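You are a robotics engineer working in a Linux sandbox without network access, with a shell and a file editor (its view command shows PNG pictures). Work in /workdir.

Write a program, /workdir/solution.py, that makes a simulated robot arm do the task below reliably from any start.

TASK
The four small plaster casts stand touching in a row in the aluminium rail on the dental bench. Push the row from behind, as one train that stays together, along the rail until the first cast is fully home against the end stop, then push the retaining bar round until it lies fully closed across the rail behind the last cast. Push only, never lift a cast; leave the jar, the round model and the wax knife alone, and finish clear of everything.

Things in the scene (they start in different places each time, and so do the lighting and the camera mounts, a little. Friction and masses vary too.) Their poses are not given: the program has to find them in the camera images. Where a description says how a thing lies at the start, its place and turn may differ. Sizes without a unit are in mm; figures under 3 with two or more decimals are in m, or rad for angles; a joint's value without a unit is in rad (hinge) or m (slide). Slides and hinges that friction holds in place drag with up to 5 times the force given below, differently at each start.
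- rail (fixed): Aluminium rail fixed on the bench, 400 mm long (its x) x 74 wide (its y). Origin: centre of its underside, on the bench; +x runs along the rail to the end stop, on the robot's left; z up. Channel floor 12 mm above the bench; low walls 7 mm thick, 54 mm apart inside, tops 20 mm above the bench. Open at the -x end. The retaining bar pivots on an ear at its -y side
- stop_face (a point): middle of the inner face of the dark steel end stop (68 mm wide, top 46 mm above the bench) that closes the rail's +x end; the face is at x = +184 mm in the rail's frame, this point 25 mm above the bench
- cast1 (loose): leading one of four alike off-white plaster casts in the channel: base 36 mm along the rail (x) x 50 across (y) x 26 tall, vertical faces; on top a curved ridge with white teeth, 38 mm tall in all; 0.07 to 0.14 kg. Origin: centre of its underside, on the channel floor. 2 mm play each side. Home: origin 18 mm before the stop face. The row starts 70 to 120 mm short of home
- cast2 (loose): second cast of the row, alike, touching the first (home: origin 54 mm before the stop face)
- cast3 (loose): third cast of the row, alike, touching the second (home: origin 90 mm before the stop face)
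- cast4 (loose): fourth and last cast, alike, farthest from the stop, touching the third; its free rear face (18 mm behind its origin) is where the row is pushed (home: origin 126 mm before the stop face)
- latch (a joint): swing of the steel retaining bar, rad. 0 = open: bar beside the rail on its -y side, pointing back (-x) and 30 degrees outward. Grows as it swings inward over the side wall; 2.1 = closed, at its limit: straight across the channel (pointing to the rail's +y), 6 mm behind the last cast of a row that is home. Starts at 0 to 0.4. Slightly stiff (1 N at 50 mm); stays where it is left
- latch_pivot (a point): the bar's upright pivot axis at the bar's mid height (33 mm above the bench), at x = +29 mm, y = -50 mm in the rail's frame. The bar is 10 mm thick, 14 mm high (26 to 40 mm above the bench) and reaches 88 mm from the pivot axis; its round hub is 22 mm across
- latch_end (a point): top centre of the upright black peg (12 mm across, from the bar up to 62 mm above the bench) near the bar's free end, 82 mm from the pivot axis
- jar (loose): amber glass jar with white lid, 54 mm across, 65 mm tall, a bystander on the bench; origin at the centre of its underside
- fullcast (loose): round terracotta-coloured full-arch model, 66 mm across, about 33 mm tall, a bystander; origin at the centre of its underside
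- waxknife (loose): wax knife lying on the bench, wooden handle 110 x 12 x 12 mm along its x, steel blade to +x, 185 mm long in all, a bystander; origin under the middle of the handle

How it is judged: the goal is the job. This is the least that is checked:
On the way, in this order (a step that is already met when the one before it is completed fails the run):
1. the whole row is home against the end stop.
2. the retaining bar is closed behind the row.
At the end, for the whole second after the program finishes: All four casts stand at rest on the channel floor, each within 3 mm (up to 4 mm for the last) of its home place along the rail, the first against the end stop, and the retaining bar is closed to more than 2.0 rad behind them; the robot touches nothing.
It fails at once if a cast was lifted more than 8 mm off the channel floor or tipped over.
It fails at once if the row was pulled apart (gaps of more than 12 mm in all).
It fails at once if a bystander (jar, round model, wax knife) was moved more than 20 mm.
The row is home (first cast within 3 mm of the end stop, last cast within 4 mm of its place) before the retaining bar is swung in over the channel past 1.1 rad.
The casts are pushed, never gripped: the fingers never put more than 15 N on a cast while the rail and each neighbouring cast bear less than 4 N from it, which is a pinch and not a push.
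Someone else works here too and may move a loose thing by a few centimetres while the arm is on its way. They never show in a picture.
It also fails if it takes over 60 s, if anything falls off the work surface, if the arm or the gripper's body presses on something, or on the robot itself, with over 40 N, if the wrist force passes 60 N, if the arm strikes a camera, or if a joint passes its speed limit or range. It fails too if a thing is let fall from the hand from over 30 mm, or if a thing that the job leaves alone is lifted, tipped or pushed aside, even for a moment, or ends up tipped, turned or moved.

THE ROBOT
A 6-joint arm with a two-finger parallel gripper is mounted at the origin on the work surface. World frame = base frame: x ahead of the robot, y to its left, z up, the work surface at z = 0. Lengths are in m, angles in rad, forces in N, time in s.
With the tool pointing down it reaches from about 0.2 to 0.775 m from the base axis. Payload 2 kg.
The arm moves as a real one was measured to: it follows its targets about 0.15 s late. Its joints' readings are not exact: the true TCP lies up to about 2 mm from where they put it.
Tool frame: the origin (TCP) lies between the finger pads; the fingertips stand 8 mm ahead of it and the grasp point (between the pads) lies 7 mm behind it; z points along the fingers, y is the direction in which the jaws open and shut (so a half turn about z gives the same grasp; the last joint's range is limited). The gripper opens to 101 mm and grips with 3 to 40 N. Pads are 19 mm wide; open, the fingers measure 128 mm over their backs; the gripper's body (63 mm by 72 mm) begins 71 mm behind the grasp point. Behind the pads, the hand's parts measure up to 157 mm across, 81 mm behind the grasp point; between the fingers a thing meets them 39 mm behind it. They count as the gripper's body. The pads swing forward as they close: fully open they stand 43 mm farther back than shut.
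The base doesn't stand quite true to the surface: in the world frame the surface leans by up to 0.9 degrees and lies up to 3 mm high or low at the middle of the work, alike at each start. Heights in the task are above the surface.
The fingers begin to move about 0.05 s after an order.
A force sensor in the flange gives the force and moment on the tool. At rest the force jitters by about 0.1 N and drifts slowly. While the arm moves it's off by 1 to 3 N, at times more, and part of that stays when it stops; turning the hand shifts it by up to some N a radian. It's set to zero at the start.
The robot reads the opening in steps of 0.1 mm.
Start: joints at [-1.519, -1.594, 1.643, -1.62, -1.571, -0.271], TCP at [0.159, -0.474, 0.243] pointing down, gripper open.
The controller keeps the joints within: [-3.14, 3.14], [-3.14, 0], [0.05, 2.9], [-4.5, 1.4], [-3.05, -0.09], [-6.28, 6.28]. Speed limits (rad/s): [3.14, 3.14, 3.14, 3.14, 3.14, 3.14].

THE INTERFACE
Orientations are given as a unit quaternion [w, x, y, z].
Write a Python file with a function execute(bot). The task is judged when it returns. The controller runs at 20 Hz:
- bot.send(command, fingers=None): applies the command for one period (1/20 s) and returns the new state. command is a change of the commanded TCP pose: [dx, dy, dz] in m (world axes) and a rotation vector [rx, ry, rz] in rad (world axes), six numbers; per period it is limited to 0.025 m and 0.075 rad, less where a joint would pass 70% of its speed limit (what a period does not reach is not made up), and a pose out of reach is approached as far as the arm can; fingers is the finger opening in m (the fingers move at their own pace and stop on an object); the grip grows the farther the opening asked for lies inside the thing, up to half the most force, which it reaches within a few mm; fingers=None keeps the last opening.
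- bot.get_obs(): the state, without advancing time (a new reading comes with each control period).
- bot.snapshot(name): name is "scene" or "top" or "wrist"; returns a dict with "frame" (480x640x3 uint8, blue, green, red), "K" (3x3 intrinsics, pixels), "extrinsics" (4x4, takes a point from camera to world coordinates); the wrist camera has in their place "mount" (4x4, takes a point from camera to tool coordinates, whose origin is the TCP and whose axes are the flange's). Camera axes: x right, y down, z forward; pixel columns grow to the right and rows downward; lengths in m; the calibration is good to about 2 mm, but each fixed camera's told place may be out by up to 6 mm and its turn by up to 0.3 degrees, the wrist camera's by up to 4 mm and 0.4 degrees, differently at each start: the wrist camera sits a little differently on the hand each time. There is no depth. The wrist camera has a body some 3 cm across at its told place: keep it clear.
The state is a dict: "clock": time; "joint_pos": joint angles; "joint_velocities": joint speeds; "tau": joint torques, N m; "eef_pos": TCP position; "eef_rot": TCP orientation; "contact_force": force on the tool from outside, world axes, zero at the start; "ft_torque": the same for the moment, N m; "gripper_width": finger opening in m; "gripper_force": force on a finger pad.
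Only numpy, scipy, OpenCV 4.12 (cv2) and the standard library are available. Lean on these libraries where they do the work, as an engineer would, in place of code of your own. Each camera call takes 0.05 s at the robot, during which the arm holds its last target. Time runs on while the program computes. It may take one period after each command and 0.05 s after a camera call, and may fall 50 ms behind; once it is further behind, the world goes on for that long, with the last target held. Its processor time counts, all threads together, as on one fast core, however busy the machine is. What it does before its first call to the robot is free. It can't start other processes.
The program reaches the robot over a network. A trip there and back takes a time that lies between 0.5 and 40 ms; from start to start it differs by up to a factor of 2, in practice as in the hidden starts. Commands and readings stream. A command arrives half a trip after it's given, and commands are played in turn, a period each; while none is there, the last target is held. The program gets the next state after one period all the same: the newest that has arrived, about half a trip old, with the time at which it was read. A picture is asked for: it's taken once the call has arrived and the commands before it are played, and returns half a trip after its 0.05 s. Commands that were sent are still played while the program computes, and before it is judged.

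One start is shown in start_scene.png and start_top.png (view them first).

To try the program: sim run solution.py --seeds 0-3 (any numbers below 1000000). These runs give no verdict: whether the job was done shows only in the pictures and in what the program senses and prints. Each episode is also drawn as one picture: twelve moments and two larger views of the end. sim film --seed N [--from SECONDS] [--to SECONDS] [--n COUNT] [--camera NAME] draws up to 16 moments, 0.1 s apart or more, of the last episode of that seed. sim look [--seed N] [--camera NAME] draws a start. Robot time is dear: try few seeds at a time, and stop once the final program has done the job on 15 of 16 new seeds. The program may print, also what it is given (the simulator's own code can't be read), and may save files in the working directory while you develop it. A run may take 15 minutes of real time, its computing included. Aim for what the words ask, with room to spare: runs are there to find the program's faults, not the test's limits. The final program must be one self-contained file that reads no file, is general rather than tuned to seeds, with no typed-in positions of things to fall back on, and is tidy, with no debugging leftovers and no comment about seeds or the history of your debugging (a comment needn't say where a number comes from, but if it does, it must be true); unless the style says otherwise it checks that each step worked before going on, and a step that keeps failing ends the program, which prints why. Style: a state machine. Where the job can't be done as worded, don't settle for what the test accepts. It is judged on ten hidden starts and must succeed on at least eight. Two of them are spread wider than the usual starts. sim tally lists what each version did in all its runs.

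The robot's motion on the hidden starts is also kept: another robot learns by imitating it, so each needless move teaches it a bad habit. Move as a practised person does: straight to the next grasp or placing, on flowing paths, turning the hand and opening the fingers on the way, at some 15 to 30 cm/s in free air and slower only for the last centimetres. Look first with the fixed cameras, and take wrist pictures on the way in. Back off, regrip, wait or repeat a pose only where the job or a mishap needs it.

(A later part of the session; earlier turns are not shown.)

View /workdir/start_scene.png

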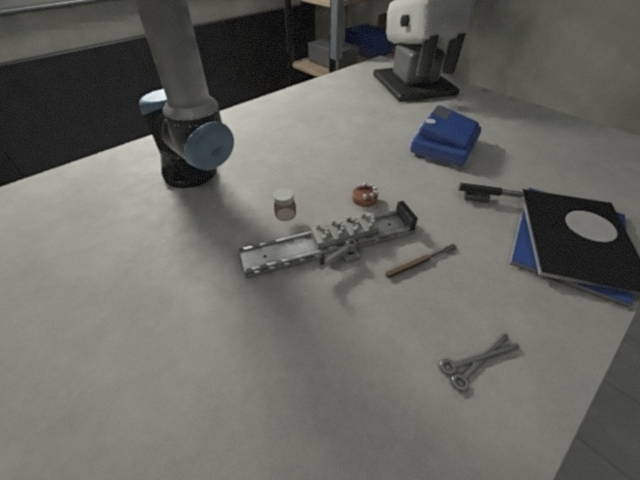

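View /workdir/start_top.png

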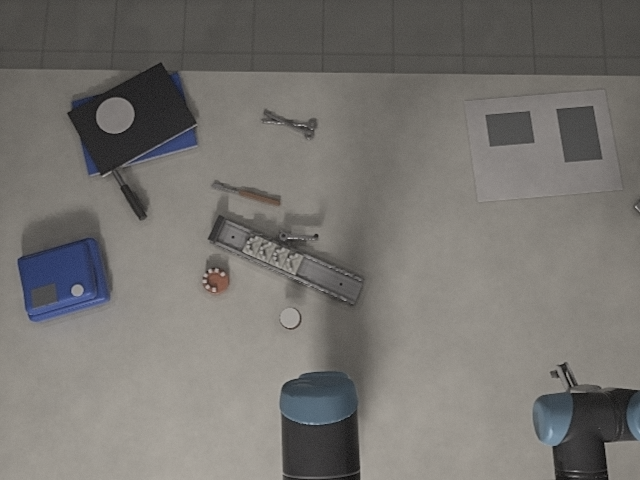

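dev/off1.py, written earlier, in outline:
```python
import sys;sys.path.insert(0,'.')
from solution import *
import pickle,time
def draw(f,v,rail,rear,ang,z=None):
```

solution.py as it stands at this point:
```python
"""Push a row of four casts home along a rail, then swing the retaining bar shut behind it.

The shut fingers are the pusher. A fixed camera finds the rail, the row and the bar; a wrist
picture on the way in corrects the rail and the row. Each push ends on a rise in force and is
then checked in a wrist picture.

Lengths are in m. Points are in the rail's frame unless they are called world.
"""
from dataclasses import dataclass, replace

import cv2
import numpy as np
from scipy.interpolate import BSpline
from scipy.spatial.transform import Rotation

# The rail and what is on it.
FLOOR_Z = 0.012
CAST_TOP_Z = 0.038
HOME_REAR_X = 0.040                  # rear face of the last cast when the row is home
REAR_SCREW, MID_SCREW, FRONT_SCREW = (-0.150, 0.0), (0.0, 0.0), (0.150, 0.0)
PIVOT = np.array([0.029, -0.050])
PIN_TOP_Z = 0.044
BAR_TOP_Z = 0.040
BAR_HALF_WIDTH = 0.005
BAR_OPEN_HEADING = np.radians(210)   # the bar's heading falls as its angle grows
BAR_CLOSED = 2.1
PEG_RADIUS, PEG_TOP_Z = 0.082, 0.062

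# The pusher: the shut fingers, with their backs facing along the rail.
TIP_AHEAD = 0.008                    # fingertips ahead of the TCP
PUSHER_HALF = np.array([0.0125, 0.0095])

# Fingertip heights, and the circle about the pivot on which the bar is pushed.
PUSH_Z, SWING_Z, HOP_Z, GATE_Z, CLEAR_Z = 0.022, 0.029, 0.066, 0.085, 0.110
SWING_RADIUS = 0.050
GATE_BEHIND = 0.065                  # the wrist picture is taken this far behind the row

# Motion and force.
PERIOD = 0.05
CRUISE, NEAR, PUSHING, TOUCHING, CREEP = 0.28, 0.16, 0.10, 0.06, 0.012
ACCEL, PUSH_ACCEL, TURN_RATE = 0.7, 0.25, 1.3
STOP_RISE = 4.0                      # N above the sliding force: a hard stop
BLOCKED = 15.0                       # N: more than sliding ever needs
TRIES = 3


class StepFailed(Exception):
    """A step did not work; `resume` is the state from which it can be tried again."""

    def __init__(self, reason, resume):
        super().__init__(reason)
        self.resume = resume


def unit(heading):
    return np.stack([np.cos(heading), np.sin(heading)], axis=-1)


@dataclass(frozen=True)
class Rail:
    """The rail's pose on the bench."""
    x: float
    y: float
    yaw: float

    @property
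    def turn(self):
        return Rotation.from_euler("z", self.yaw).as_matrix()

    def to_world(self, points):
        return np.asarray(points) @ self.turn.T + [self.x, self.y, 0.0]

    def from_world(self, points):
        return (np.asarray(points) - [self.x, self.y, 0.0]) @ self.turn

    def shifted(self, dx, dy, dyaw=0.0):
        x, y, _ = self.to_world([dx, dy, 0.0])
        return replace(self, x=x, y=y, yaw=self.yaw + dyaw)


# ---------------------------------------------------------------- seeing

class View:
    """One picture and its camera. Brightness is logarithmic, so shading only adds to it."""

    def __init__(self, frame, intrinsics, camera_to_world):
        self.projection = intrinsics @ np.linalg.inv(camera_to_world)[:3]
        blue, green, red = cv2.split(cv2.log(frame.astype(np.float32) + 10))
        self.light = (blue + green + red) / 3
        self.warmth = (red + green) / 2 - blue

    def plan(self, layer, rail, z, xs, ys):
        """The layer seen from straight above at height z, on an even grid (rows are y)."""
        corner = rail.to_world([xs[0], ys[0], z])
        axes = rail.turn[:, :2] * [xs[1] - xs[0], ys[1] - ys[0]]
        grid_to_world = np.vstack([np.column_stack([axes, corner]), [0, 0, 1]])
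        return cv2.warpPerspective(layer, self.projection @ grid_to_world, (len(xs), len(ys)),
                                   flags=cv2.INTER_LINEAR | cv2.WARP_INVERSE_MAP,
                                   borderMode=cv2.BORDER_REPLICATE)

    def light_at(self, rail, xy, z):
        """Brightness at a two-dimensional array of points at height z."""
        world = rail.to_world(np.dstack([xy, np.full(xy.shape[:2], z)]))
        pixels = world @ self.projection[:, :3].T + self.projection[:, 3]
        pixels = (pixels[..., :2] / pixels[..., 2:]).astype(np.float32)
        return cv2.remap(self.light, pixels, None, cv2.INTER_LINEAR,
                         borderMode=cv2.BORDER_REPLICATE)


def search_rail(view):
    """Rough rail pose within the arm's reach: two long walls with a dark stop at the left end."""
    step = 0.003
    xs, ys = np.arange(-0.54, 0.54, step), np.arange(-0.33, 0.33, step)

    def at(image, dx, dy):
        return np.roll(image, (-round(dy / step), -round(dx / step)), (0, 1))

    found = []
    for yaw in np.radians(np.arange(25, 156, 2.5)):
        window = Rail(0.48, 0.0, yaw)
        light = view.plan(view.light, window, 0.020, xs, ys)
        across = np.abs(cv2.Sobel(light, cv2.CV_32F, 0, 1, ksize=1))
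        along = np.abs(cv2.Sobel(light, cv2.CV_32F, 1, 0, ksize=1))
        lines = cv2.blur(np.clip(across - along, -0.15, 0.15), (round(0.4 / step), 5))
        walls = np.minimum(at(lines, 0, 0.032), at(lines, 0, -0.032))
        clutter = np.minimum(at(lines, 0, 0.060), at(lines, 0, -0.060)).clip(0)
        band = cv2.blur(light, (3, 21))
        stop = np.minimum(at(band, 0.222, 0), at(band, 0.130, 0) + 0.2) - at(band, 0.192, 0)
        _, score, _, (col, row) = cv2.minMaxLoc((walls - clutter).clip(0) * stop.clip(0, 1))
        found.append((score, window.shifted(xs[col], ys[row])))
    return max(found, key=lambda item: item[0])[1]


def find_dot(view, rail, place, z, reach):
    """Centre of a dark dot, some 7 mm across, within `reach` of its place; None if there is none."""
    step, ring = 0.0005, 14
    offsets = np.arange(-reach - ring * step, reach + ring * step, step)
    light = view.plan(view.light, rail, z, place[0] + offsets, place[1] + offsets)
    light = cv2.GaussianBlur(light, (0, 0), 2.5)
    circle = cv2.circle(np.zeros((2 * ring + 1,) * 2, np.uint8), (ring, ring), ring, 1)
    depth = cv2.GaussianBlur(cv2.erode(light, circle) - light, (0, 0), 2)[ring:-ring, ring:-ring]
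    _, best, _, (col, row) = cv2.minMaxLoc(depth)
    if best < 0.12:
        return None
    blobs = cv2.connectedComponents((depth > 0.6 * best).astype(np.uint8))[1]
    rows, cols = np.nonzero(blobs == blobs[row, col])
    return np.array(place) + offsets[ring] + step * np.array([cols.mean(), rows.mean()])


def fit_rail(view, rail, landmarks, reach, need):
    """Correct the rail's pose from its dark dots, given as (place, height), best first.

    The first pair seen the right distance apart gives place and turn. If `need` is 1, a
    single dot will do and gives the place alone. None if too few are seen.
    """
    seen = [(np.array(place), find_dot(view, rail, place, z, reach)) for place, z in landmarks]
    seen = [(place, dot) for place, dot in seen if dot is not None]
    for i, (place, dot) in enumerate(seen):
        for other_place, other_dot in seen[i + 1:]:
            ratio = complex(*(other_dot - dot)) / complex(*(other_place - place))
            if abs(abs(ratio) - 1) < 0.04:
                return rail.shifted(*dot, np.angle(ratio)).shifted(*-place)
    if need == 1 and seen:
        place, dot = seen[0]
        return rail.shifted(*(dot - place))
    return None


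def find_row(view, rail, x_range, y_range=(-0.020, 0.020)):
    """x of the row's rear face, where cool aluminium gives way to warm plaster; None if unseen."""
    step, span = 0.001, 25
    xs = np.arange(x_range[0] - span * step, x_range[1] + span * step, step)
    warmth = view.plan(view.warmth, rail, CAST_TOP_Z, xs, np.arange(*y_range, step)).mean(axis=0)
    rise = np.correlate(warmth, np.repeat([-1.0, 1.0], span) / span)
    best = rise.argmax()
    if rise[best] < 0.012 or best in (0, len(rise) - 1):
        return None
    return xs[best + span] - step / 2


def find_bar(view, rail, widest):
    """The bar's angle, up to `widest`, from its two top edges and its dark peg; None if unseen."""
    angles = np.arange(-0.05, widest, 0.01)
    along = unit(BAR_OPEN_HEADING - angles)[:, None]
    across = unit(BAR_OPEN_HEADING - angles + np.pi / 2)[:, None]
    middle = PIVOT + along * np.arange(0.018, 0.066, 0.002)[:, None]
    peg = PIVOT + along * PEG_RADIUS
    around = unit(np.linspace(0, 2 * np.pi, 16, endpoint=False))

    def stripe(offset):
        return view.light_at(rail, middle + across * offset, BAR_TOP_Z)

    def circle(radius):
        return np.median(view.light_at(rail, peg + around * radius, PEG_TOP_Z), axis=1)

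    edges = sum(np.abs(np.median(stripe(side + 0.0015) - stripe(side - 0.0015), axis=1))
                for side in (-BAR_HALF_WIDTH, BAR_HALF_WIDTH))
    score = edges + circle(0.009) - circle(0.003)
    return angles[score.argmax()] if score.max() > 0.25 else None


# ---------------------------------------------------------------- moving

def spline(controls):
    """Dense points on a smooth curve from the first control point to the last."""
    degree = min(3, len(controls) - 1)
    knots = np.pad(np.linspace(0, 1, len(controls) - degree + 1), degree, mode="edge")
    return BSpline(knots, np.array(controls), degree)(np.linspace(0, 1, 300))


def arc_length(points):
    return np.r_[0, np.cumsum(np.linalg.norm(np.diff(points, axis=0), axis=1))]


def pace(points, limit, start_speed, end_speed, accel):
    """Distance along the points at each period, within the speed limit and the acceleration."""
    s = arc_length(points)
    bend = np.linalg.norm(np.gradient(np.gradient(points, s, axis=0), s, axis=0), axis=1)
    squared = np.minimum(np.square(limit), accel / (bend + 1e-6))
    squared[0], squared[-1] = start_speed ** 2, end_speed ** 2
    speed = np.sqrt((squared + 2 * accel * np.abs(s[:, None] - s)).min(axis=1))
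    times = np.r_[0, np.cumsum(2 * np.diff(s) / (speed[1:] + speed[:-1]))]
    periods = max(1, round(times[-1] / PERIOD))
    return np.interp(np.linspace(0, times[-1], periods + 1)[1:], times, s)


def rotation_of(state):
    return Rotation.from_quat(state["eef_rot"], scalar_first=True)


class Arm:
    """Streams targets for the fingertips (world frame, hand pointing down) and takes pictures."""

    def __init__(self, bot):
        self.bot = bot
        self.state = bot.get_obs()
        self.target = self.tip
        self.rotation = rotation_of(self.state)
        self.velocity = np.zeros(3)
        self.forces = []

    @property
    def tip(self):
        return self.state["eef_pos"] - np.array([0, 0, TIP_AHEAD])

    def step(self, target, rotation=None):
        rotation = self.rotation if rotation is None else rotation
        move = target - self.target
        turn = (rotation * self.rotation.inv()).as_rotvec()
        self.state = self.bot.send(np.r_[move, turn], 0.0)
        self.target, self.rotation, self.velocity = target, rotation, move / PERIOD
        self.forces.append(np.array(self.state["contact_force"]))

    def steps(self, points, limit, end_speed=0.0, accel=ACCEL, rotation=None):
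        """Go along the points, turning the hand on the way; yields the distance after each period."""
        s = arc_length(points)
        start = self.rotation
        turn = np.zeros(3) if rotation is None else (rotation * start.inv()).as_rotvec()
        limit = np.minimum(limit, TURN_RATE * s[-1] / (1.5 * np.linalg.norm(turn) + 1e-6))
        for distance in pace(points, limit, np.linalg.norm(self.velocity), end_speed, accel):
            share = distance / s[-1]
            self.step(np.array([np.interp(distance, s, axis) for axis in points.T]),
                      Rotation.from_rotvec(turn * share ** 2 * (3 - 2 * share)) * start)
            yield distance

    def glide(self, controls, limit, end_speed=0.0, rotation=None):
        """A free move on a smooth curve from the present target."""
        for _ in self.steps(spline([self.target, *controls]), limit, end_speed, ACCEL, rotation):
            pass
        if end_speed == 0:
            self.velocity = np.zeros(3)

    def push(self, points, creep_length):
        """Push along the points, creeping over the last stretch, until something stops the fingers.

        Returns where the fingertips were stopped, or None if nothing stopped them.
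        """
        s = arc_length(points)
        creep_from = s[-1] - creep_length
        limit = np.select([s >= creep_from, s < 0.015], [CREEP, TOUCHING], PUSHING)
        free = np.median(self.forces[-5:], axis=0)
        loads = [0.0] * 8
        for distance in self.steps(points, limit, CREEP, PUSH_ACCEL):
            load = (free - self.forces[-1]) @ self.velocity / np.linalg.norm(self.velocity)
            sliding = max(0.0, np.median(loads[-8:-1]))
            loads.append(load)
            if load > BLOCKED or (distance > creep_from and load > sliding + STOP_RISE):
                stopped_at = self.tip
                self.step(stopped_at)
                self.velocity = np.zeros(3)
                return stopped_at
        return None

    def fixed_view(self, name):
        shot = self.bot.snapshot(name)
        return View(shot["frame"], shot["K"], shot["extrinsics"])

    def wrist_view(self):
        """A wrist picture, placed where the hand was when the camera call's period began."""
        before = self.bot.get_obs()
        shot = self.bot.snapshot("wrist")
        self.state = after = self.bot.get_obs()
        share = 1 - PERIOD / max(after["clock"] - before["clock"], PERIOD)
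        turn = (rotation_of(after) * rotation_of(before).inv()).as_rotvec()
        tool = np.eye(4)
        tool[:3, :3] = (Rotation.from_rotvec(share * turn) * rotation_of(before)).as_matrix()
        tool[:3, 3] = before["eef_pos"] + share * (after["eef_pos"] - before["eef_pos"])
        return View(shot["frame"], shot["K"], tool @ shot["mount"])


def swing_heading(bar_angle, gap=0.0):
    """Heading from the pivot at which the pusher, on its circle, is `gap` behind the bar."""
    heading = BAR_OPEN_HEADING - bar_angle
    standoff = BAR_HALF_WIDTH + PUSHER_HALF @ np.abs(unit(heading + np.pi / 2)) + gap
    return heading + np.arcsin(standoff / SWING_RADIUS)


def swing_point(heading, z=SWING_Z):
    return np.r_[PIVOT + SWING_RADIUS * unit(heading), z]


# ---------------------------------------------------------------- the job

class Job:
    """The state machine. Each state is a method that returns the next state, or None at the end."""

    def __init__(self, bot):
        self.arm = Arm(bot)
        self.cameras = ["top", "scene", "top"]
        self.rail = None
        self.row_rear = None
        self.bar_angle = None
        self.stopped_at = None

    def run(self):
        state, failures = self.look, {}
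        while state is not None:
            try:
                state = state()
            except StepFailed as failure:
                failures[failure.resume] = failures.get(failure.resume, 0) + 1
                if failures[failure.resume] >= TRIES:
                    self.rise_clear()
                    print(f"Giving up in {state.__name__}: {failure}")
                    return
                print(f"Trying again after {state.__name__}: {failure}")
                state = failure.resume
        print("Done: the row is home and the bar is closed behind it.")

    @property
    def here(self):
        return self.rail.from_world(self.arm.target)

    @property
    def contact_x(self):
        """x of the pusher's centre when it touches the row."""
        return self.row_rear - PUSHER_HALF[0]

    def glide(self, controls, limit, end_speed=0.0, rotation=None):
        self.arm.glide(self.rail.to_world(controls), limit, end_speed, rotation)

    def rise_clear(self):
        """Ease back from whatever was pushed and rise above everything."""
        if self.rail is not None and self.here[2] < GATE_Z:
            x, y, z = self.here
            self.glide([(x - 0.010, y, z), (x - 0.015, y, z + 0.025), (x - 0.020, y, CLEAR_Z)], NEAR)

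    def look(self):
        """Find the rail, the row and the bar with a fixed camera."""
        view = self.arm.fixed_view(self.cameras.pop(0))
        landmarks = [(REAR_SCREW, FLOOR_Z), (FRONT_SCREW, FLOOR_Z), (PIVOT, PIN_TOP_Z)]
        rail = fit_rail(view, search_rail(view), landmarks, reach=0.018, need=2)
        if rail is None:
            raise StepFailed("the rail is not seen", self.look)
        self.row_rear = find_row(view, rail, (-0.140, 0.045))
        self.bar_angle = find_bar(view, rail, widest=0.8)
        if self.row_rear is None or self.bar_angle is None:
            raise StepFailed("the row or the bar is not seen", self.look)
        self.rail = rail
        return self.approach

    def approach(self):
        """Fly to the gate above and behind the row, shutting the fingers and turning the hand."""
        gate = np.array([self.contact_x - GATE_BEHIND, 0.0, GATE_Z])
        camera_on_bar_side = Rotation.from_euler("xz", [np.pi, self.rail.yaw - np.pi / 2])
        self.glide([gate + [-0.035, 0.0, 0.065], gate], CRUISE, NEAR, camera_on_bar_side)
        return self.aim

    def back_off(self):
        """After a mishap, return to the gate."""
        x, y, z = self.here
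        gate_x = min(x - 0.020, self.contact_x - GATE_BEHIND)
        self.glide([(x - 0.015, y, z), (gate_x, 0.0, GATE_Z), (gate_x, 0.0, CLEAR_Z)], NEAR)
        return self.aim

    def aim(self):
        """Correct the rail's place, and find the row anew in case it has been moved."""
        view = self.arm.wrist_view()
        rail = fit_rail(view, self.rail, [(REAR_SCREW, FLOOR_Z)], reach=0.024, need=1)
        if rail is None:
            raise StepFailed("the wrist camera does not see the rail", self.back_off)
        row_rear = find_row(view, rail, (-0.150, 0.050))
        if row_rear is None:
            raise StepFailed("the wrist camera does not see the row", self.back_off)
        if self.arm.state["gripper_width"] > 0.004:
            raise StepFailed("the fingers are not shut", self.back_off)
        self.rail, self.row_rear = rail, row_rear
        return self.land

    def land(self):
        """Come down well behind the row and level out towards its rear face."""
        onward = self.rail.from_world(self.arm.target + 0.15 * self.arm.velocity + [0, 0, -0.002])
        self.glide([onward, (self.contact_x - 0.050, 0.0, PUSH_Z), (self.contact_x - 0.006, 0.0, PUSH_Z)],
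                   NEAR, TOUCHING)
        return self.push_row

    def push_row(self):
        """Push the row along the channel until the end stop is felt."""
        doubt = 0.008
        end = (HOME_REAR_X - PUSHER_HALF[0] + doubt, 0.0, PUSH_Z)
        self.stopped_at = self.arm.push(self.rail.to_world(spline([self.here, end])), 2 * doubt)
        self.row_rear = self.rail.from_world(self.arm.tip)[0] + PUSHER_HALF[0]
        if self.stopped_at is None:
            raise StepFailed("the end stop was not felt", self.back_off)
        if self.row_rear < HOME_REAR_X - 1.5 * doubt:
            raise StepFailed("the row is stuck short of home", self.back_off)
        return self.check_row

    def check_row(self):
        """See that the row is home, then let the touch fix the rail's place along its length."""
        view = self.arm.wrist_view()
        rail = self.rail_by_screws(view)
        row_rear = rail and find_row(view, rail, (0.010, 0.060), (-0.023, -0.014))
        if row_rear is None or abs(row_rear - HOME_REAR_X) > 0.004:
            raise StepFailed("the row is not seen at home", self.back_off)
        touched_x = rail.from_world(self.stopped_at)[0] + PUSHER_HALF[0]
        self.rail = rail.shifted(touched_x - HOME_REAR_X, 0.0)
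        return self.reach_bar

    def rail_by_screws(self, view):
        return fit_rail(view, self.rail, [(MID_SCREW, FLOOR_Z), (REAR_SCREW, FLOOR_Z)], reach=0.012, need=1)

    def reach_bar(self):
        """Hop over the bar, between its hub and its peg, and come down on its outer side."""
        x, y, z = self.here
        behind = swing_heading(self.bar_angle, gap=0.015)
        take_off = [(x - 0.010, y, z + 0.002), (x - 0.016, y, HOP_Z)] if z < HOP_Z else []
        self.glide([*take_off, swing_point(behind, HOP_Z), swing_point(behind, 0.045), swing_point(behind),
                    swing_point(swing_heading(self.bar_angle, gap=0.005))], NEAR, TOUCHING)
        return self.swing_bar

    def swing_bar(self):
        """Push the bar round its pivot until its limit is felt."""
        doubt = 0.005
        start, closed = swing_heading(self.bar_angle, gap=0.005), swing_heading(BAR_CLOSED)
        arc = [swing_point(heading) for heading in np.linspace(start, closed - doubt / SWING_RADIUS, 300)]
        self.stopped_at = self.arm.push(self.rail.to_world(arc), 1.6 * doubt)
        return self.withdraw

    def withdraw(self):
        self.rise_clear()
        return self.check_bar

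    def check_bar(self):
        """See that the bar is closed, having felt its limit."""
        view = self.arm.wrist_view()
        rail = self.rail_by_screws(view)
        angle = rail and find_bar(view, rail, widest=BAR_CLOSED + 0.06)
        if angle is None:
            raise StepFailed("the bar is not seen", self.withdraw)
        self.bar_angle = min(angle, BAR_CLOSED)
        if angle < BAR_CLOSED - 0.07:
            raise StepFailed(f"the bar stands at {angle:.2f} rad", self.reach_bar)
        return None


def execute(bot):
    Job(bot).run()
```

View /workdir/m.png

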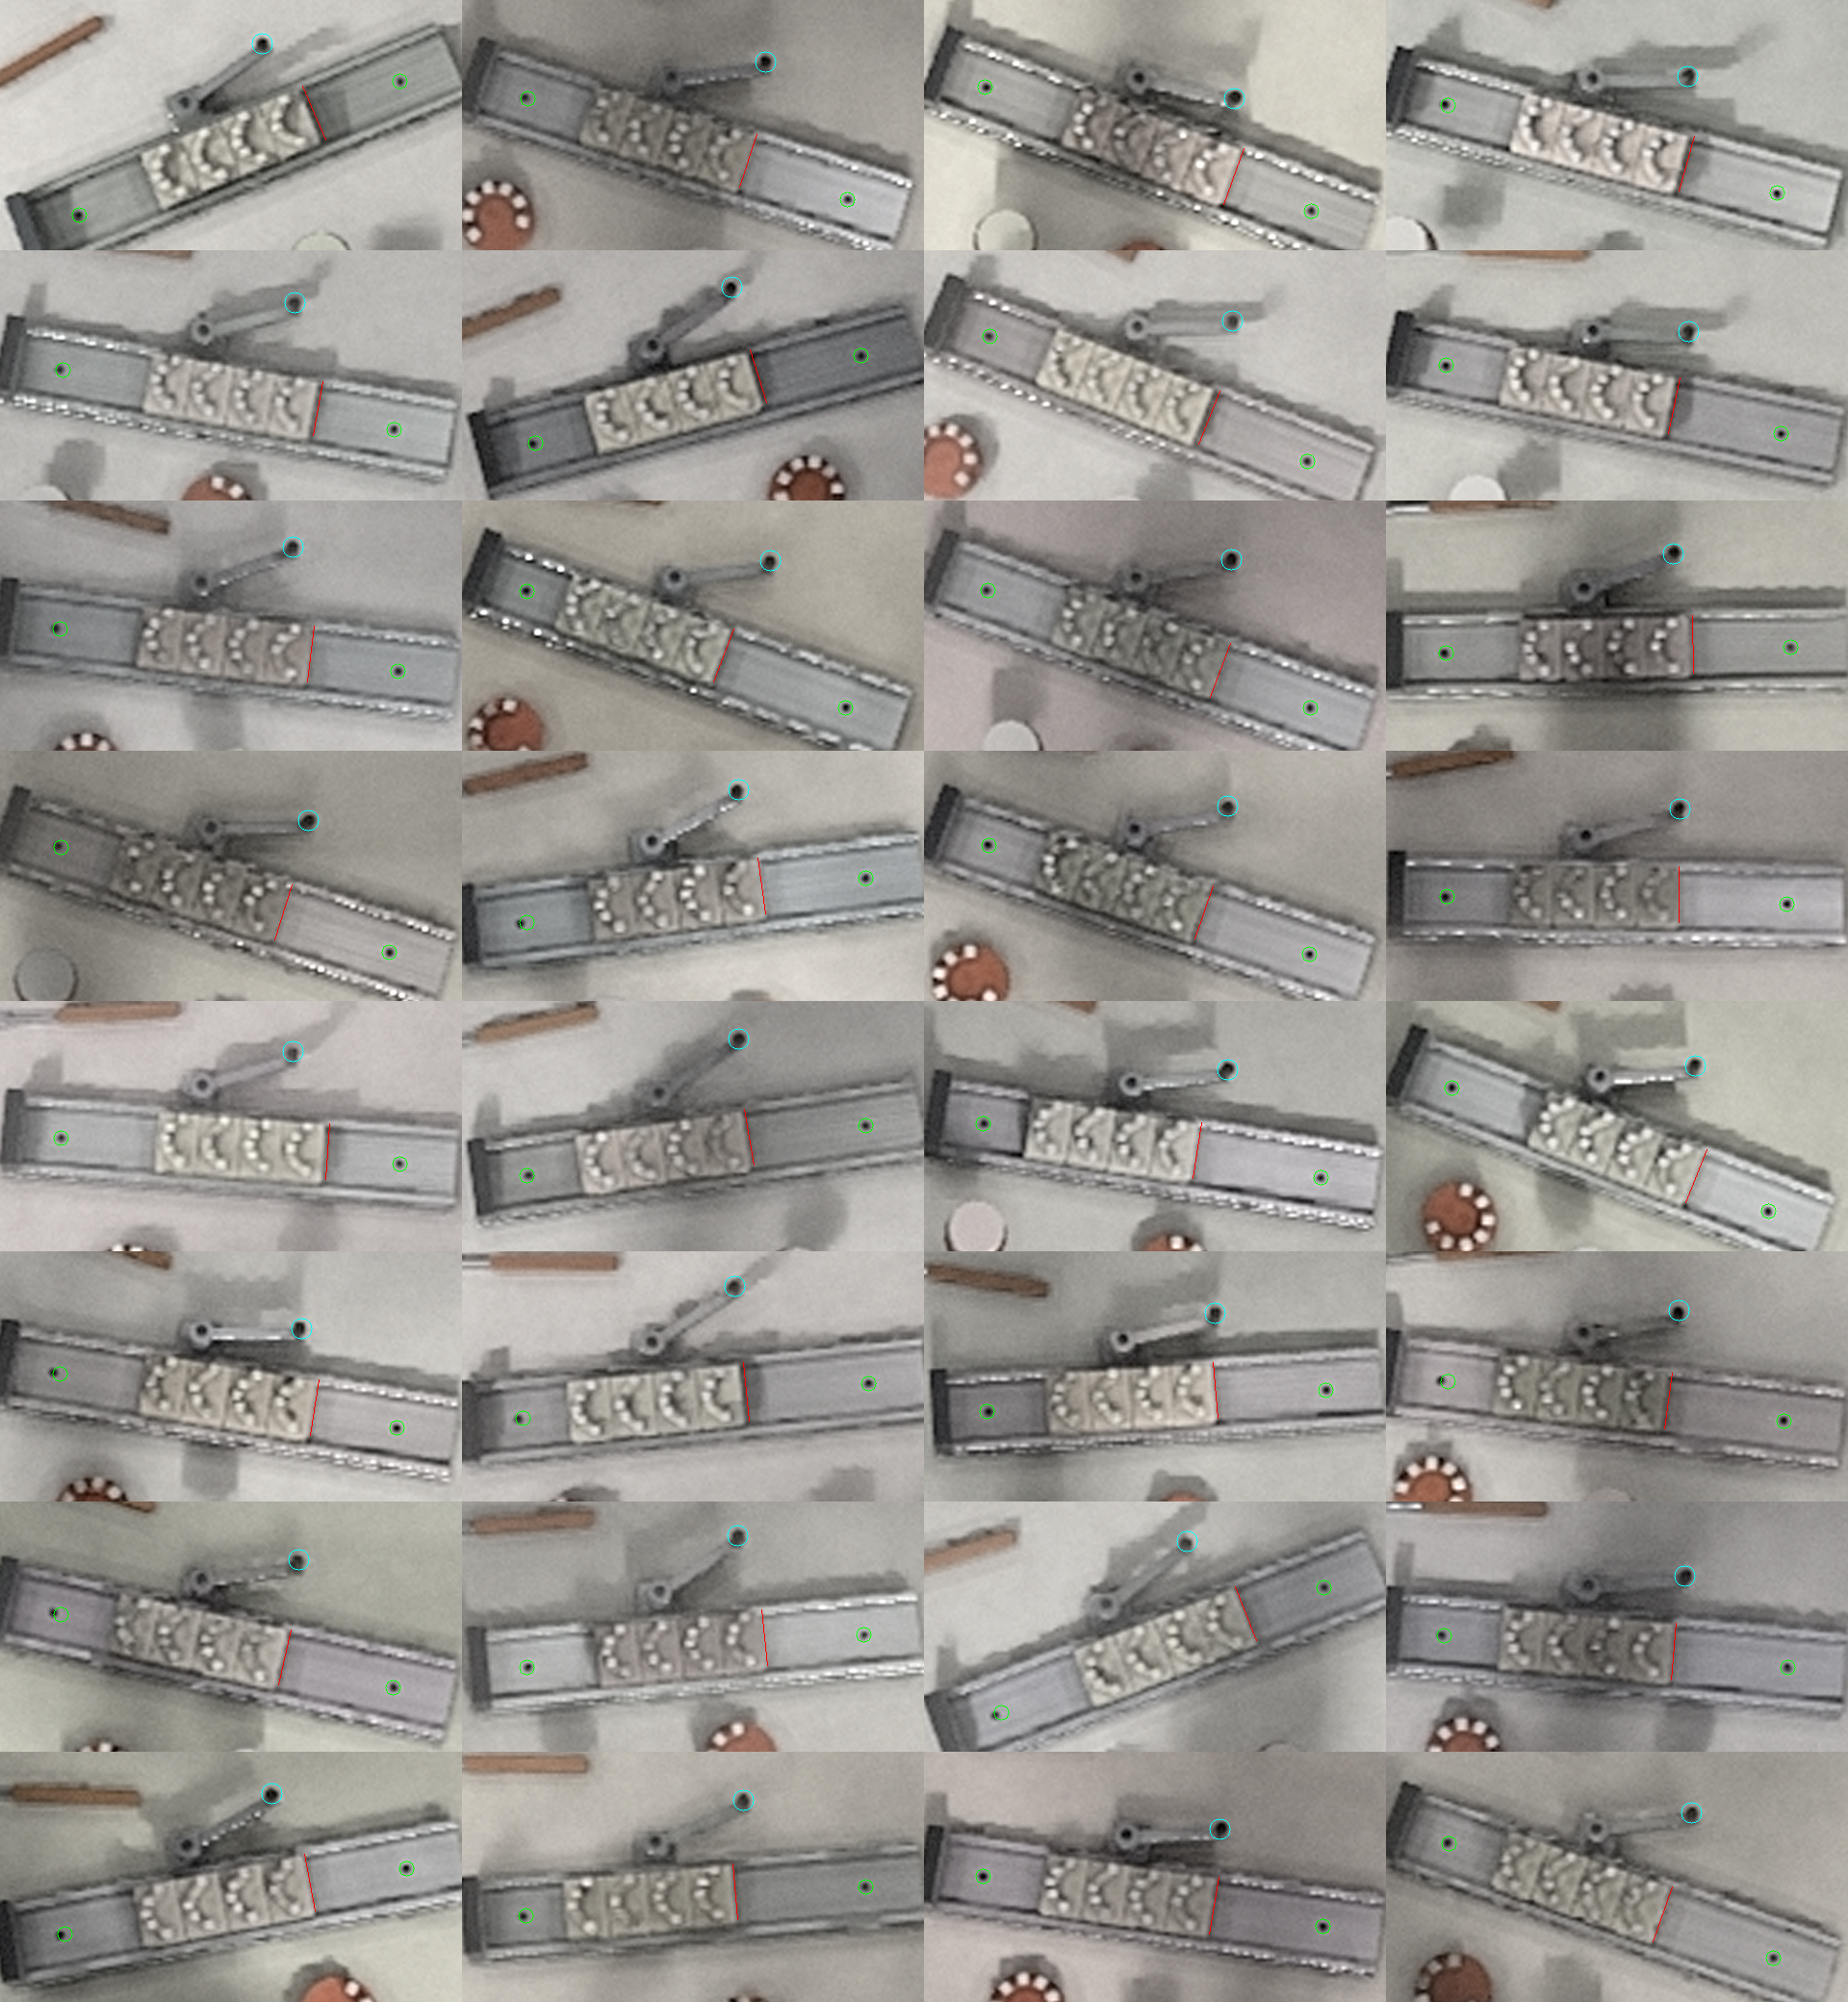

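```bash
cd /workdir; cat > dev/off2.py <<'E'
import sys;sys.path.insert(0,'.');sys.path.insert(0,'dev')
from off1 import *
r=Rail(.42203,.10726,1.94396)
tag,cam,a,s,b=[p for p in d['pics'] if p[0]=='home'][0]
M=np.eye(4);M[:3,:3]=rotation_of(a).as_matrix();M[:3,3]=a['eef_pos']
v=View(s['frame'],s['K'],M@s['mount'])
xs=np.arange(-.02,.2,.00025);ys=np.arange(-.07,.03,.00025)
P=v.plan(s['frame'],r,.038,xs,ys);W=v.plan(v.warmth,r,.038,xs,ys)
W=cv2.cvtColor(np.clip(128+W*1000,0,255).astype(np.uint8),cv2.COLOR_GRAY2BGR)
o=np.vstack([cv2.convertScaleAbs(P,alpha=1.5),W])
for x in(.04,.076,.112):cv2.line(o,(int((x+.02)/.00025),150),(int((x+.02)/.00025),175),(0,0,255))
cv2.imwrite('m.png',o)
E
python3 dev/off2.py
cat > dev/fake.py <<'E'
import sys;sys.path.insert(0,'.')
from solution import *
class Bot:
    def __init__(s,p):s.c=np.array(p,float);s.p=s.c.copy();s.q=[s.c.copy()]*2;s.tr=[]
    def get_obs(s):return dict(eef_pos=s.p.copy(),eef_rot=[0,1,0,0],contact_force=np.zeros(3))
    def send(s,c,f):
        s.c=s.c+c[:3];s.q.append(s.c);s.p=s.p+.42*(s.q.pop(0)-s.p) ;s.tr.append(s.p-[0,0,.008]);return s.get_obs()
def dist(tip,pts):
    d=np.abs(pts[:,:2]-tip[:2])-PUSHER_HALF;dz=tip[2]-pts[:,2]
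    return np.linalg.norm(np.c_[d,dz].clip(0),axis=1).min()
for ang in(0,.2,.4,.55):
    b=Bot([.0275,0,.030]);j=Job(b);j.rail=Rail(0,0,0);j.bar_angle=ang;j.reach_bar();n=len(b.tr);j.swing_bar()
    u=unit(BAR_OPEN_HEADING-ang);nn=unit(BAR_OPEN_HEADING-ang+np.pi/2)
    bar=np.array([np.r_[PIVOT+u*r+nn*w,.04] for r in np.arange(0,.088,.001) for w in(-.005,0,.005)])
    c=unit(np.linspace(0,6.28,30));hub=np.c_[PIVOT+.011*c,np.full(30,.046)];peg=np.c_[PIVOT+.082*u+.006*c,np.full(30,.062)]
    print(ang,n*.05,(len(b.tr)-n)*.05,'hub',min(dist(t,hub) for t in b.tr),'peg',min(dist(t,peg) for t in b.tr[:n+3]))
    for i,t in enumerate(b.tr[:n+6]):
        if ang in(0,.4) and i%2==0:print((t*1000).round(),round(dist(t,bar)*1000,1),round(np.linalg.norm(t-b.tr[max(i-1,0)])*20,3))
E
python3 dev/fake.py
```

View /workdir/m.png

```text
0 1.3 2.0500000000000003 hub 0.012601991502404807 peg 0.02824197335906545
[28.  0. 22.] 36.2 0.0
[27. -0. 22.] 36.2 0.007
[24. -0. 24.] 36.1 0.051
[19. -2. 32.] 34.5 0.11
[16. -7. 44.] 29.3 0.135
[ 14. -17.  53.] 23.4 0.143
[ 14. -31.  60.] 20.4 0.151
[ 14. -46.  63.] 22.8 0.156
[ 14. -61.  64.] 23.7 0.158
[ 14. -77.  62.] 22.2 0.155
[ 15. -89.  58.] 19.4 0.114
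[ 15. -95.  50.] 16.0 0.1
[ 14. -97.  40.] 13.4 0.098
[ 10. -96.  33.] 10.7 0.077
[  5. -93.  30.] 5.8 0.064
[ -0. -90.  29.] 0.7 0.06
0.2 1.3 1.9000000000000001 hub 0.013706679166321054 peg 0.025538160094991946
0.4 1.25 1.8 hub 0.014749957384237403 peg 0.022333207075098956
[28.  0. 22.] 35.5 0.0
[27. -0. 22.] 35.5 0.007
[24. -0. 24.] 35.4 0.051
[19. -1. 32.] 34.1 0.109
[14. -6. 44.] 29.7 0.138
[ 11. -15.  54.] 24.9 0.143
[  7. -28.  60.] 21.7 0.15
[  3. -43.  63.] 23.0 0.154
[ -0. -58.  63.] 23.3 0.157
[ -3. -72.  61.] 20.9 0.136
[ -5. -80.  55.] 18.2 0.097
[ -6. -84.  46.] 14.3 0.108
[ -7. -83.  37.] 12.6 0.084
[-11. -79.  32.] 8.4 0.07
[-14. -75.  30.] 3.1 0.06
[-17. -69.  29.] 0.0 0.06
0.55 1.2000000000000002 1.7000000000000002 hub 0.01589902966241987 peg 0.020712705212003114
```

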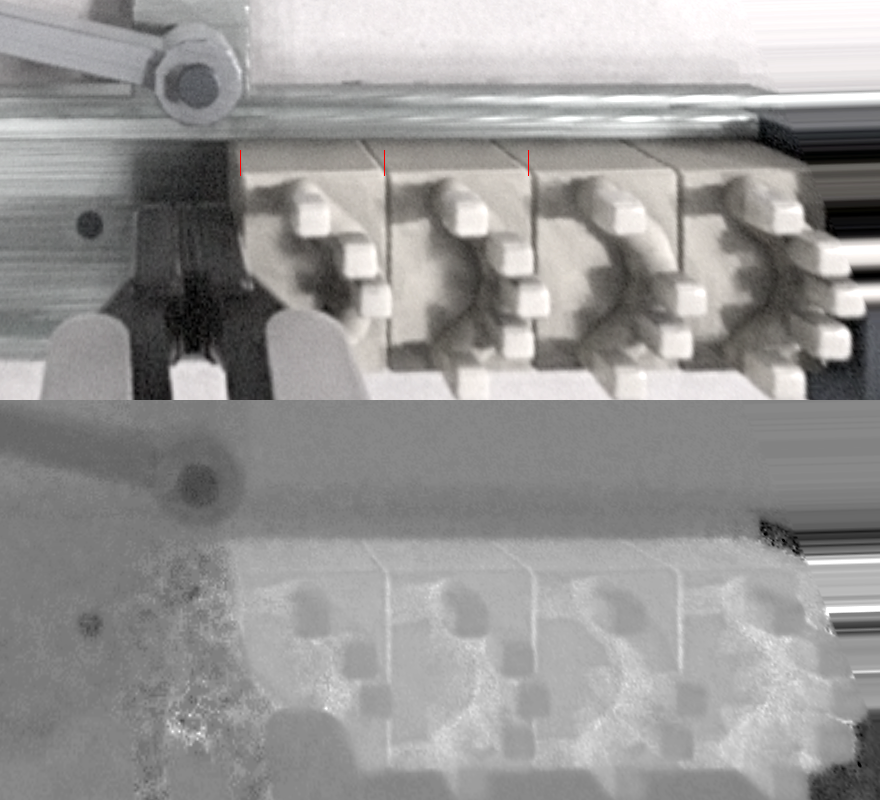

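```bash
cd /workdir; python3 - <<'E'
s=open('solution.py').read()
a=s.index('def find_row(');b=s.index('def find_bar(')
s=s[:a]+'''def find_rise(view, layer, rail, x_range, y_range, span, least):
    """x at which a layer steps up most, at the height of the casts' tops; None if it is too faint."""
    step = 0.0005
    count = round(span / step)
    xs = np.arange(x_range[0] - span, x_range[1] + span, step)
    profile = view.plan(layer, rail, CAST_TOP_Z, xs, np.arange(*y_range, step)).mean(axis=0)
    rise = np.correlate(profile, np.repeat([-1.0, 1.0], count) / count)
    best = rise.argmax()
    if rise[best] < least or best in (0, len(rise) - 1):
        return None
    return xs[best + count] - step / 2


def find_row(view, rail):
    """x of the row's free rear face, where cool aluminium gives way to warm plaster."""
    return find_rise(view, view.warmth, rail, (-0.145, 0.050), (-0.020, 0.020), span=0.025, least=0.012)


def find_pushed_row(view, rail):
    """x of the row's rear face near home, where the dark fingers give way to light plaster."""
    return find_rise(view, view.light, rail, (0.020, 0.048), (-0.020, -0.005), span=0.003, least=0.15)


'''+s[b:]
s=s.replace("find_row(view, rail, (-0.140, 0.045))","find_row(view, rail)").replace("find_row(view, rail, (-0.150, 0.050))","find_row(view, rail)").replace("find_row(view, rail, (0.010, 0.060), (-0.023, -0.014))","find_pushed_row(view, rail)")
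open('solution.py','w').write(s)
E
cat > dev/wrap.py <<'E'

import pickle as _pk
_LOG=[];_PICS=[];_CUR=['']
class _Bot:
    def __init__(s,b):s.b=b
    def get_obs(s):return s.b.get_obs()
    def send(s,c,f=None):
        o=s.b.send(c,f);_LOG.append((_CUR[0],np.array(c),o));return o
    def snapshot(s,n):
        a=s.b.get_obs();p=s.b.snapshot(n);_PICS.append((_CUR[0],n,a,p,s.b.get_obs()));return p
def _fn(name):
    f=globals()[name]
    def g(*a,**k):
        r=f(*a,**k);print('   ',name,r if r is None else (np.round([r.x*1e3,r.y*1e3,np.degrees(r.yaw)],1) if isinstance(r,Rail) else round(r,4)));return r
    globals()[name]=g
for _n in('fit_rail','find_row','find_pushed_row','find_bar'):_fn(_n)
def _st(name):
    f=getattr(Job,name)
    def g(s):
        _CUR[0]=name
        try:return f(s)
        finally:
            if name in('push_row','swing_bar'):print(name,round(s.arm.state['clock'],2),None if s.stopped_at is None else (s.rail.from_world(s.stopped_at)*1e3).round(1))
    g.__name__=name;setattr(Job,name,g)
for _n in 'look approach back_off aim land push_row check_row reach_bar swing_bar withdraw check_bar'.split():_st(_n)
def execute(bot):
    j=Job(_Bot(bot))
    try:j.run()
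    finally:
        print('end',bot.get_obs()['clock'])
        n='/workdir/data/run_%d_%d.pkl'%(j.rail.x*1e3,j.rail.y*1e3);print(n)
        _pk.dump(dict(log=_LOG,pics=_PICS,rail=(j.rail.x,j.rail.y,j.rail.yaw)),open(n,'wb'))
E
cat solution.py dev/wrap.py > dev/rec.py; sim run dev/rec.py --seeds 2-3
```

```text
seed 2: ran (10.5 s, 0.07 s of it while the program computed)
  peaks (forces smoothed over 0.04 s; joint_speed as a share of its limit): {'wrist_N': 14.15, 'joint_speed': 0.21}
  printed:
        fit_rail [504.8  62.8  71.2]
        find_row -0.0552
        find_bar 0.14
        fit_rail [493.3  61.7  71.2]
        find_row -0.0617
    push_row 5.1 [26.3 -0.2 22.2]
        fit_rail [492.1  61.5  71.9]
        find_pushed_row 0.0393
    swing_bar 8.34 [11.9 -3.5 29.3]
        fit_rail [492.   60.8  71.9]
        find_bar 2.08
    Done: the row is home and the bar is closed behind it.
    end 9.1833
    /workdir/data/run_491_60.pkl
seed 3: ran (10.56 s, 0.08 s of it while the program computed)
  peaks (forces smoothed over 0.04 s; joint_speed as a share of its limit): {'wrist_N': 13.31, 'joint_speed': 0.2}
  printed:
        fit_rail [430.8  31.8  93.6]
        find_row -0.0772
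        find_bar 0.0
        fit_rail [428.4  37.3  93.6]
        find_row -0.0862
    push_row 5.11 [25.1 -0.2 22.2]
        fit_rail [428.6  36.1  94.5]
        find_pushed_row 0.0398
    swing_bar 8.4 [11.7 -3.3 29.2]
        fit_rail [428.3  36.3  94.4]
        find_bar 2.1
    Done: the row is home and the bar is closed behind it.
    end 9.2417
    /workdir/data/run_428_34.pkl
seed 2 drawn, picture: /workdir/pics/film_4_2.png
seed 3 drawn, picture: /workdir/pics/film_4_3.png
2 run
```

View /workdir/pics/film_4_2.png

```bash
cd /workdir; cat > dev/plot.py <<'E'
import sys;sys.path.insert(0,'.')
from solution import *
import pickle
rows=[]
for fn in sys.argv[1:]:
    d=pickle.load(open(fn,'rb'));r=Rail(*d['rail']);L=d['log']
    t=np.array([o['clock'] for _,_,o in L]);p=r.from_world([o['eef_pos'] for _,_,o in L]);F=np.array([o['contact_force'] for _,_,o in L])@r.turn
    i0=[i for i,l in enumerate(L) if l[0]=='land'][-3];F=F-F[i0]
    v=np.linalg.norm(np.gradient(p,t,axis=0),axis=1)
    im=np.full((360,1440,3),255,np.uint8);X=t*140
    for y in range(0,360,50):cv2.line(im,(0,350-y),(1440,350-y),(225,)*3)
    pl=lambda y,c:cv2.polylines(im,[np.c_[X,y].astype(np.int32)],0,c,1,cv2.LINE_AA)
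    pl(350-v*1000,(0,0,0));pl(350-(p[:,2]-.008)*1000,(0,160,0))
    for k,c in enumerate([(0,0,255),(255,0,255),(255,100,0)]):pl(100+F[:,k]*-10,c)
    for i in range(len(L)):
        if i==0 or L[i][0]!=L[i-1][0]:cv2.putText(im,L[i][0],(int(X[i]),15),0,.45,(0,0,0));cv2.line(im,(int(X[i]),0),(int(X[i]),360),(200,)*3)
    W=[cv2.resize(s['frame'],(480,360)) for _,n,_,s,_ in d['pics'] if n=='wrist'][-3:]
    rows+=[im,np.hstack(W)]
cv2.imwrite('m.png',np.vstack(rows))
E
python3 dev/plot.py data/run_491_60.pkl data/run_428_34.pkl
```

View /workdir/m.png

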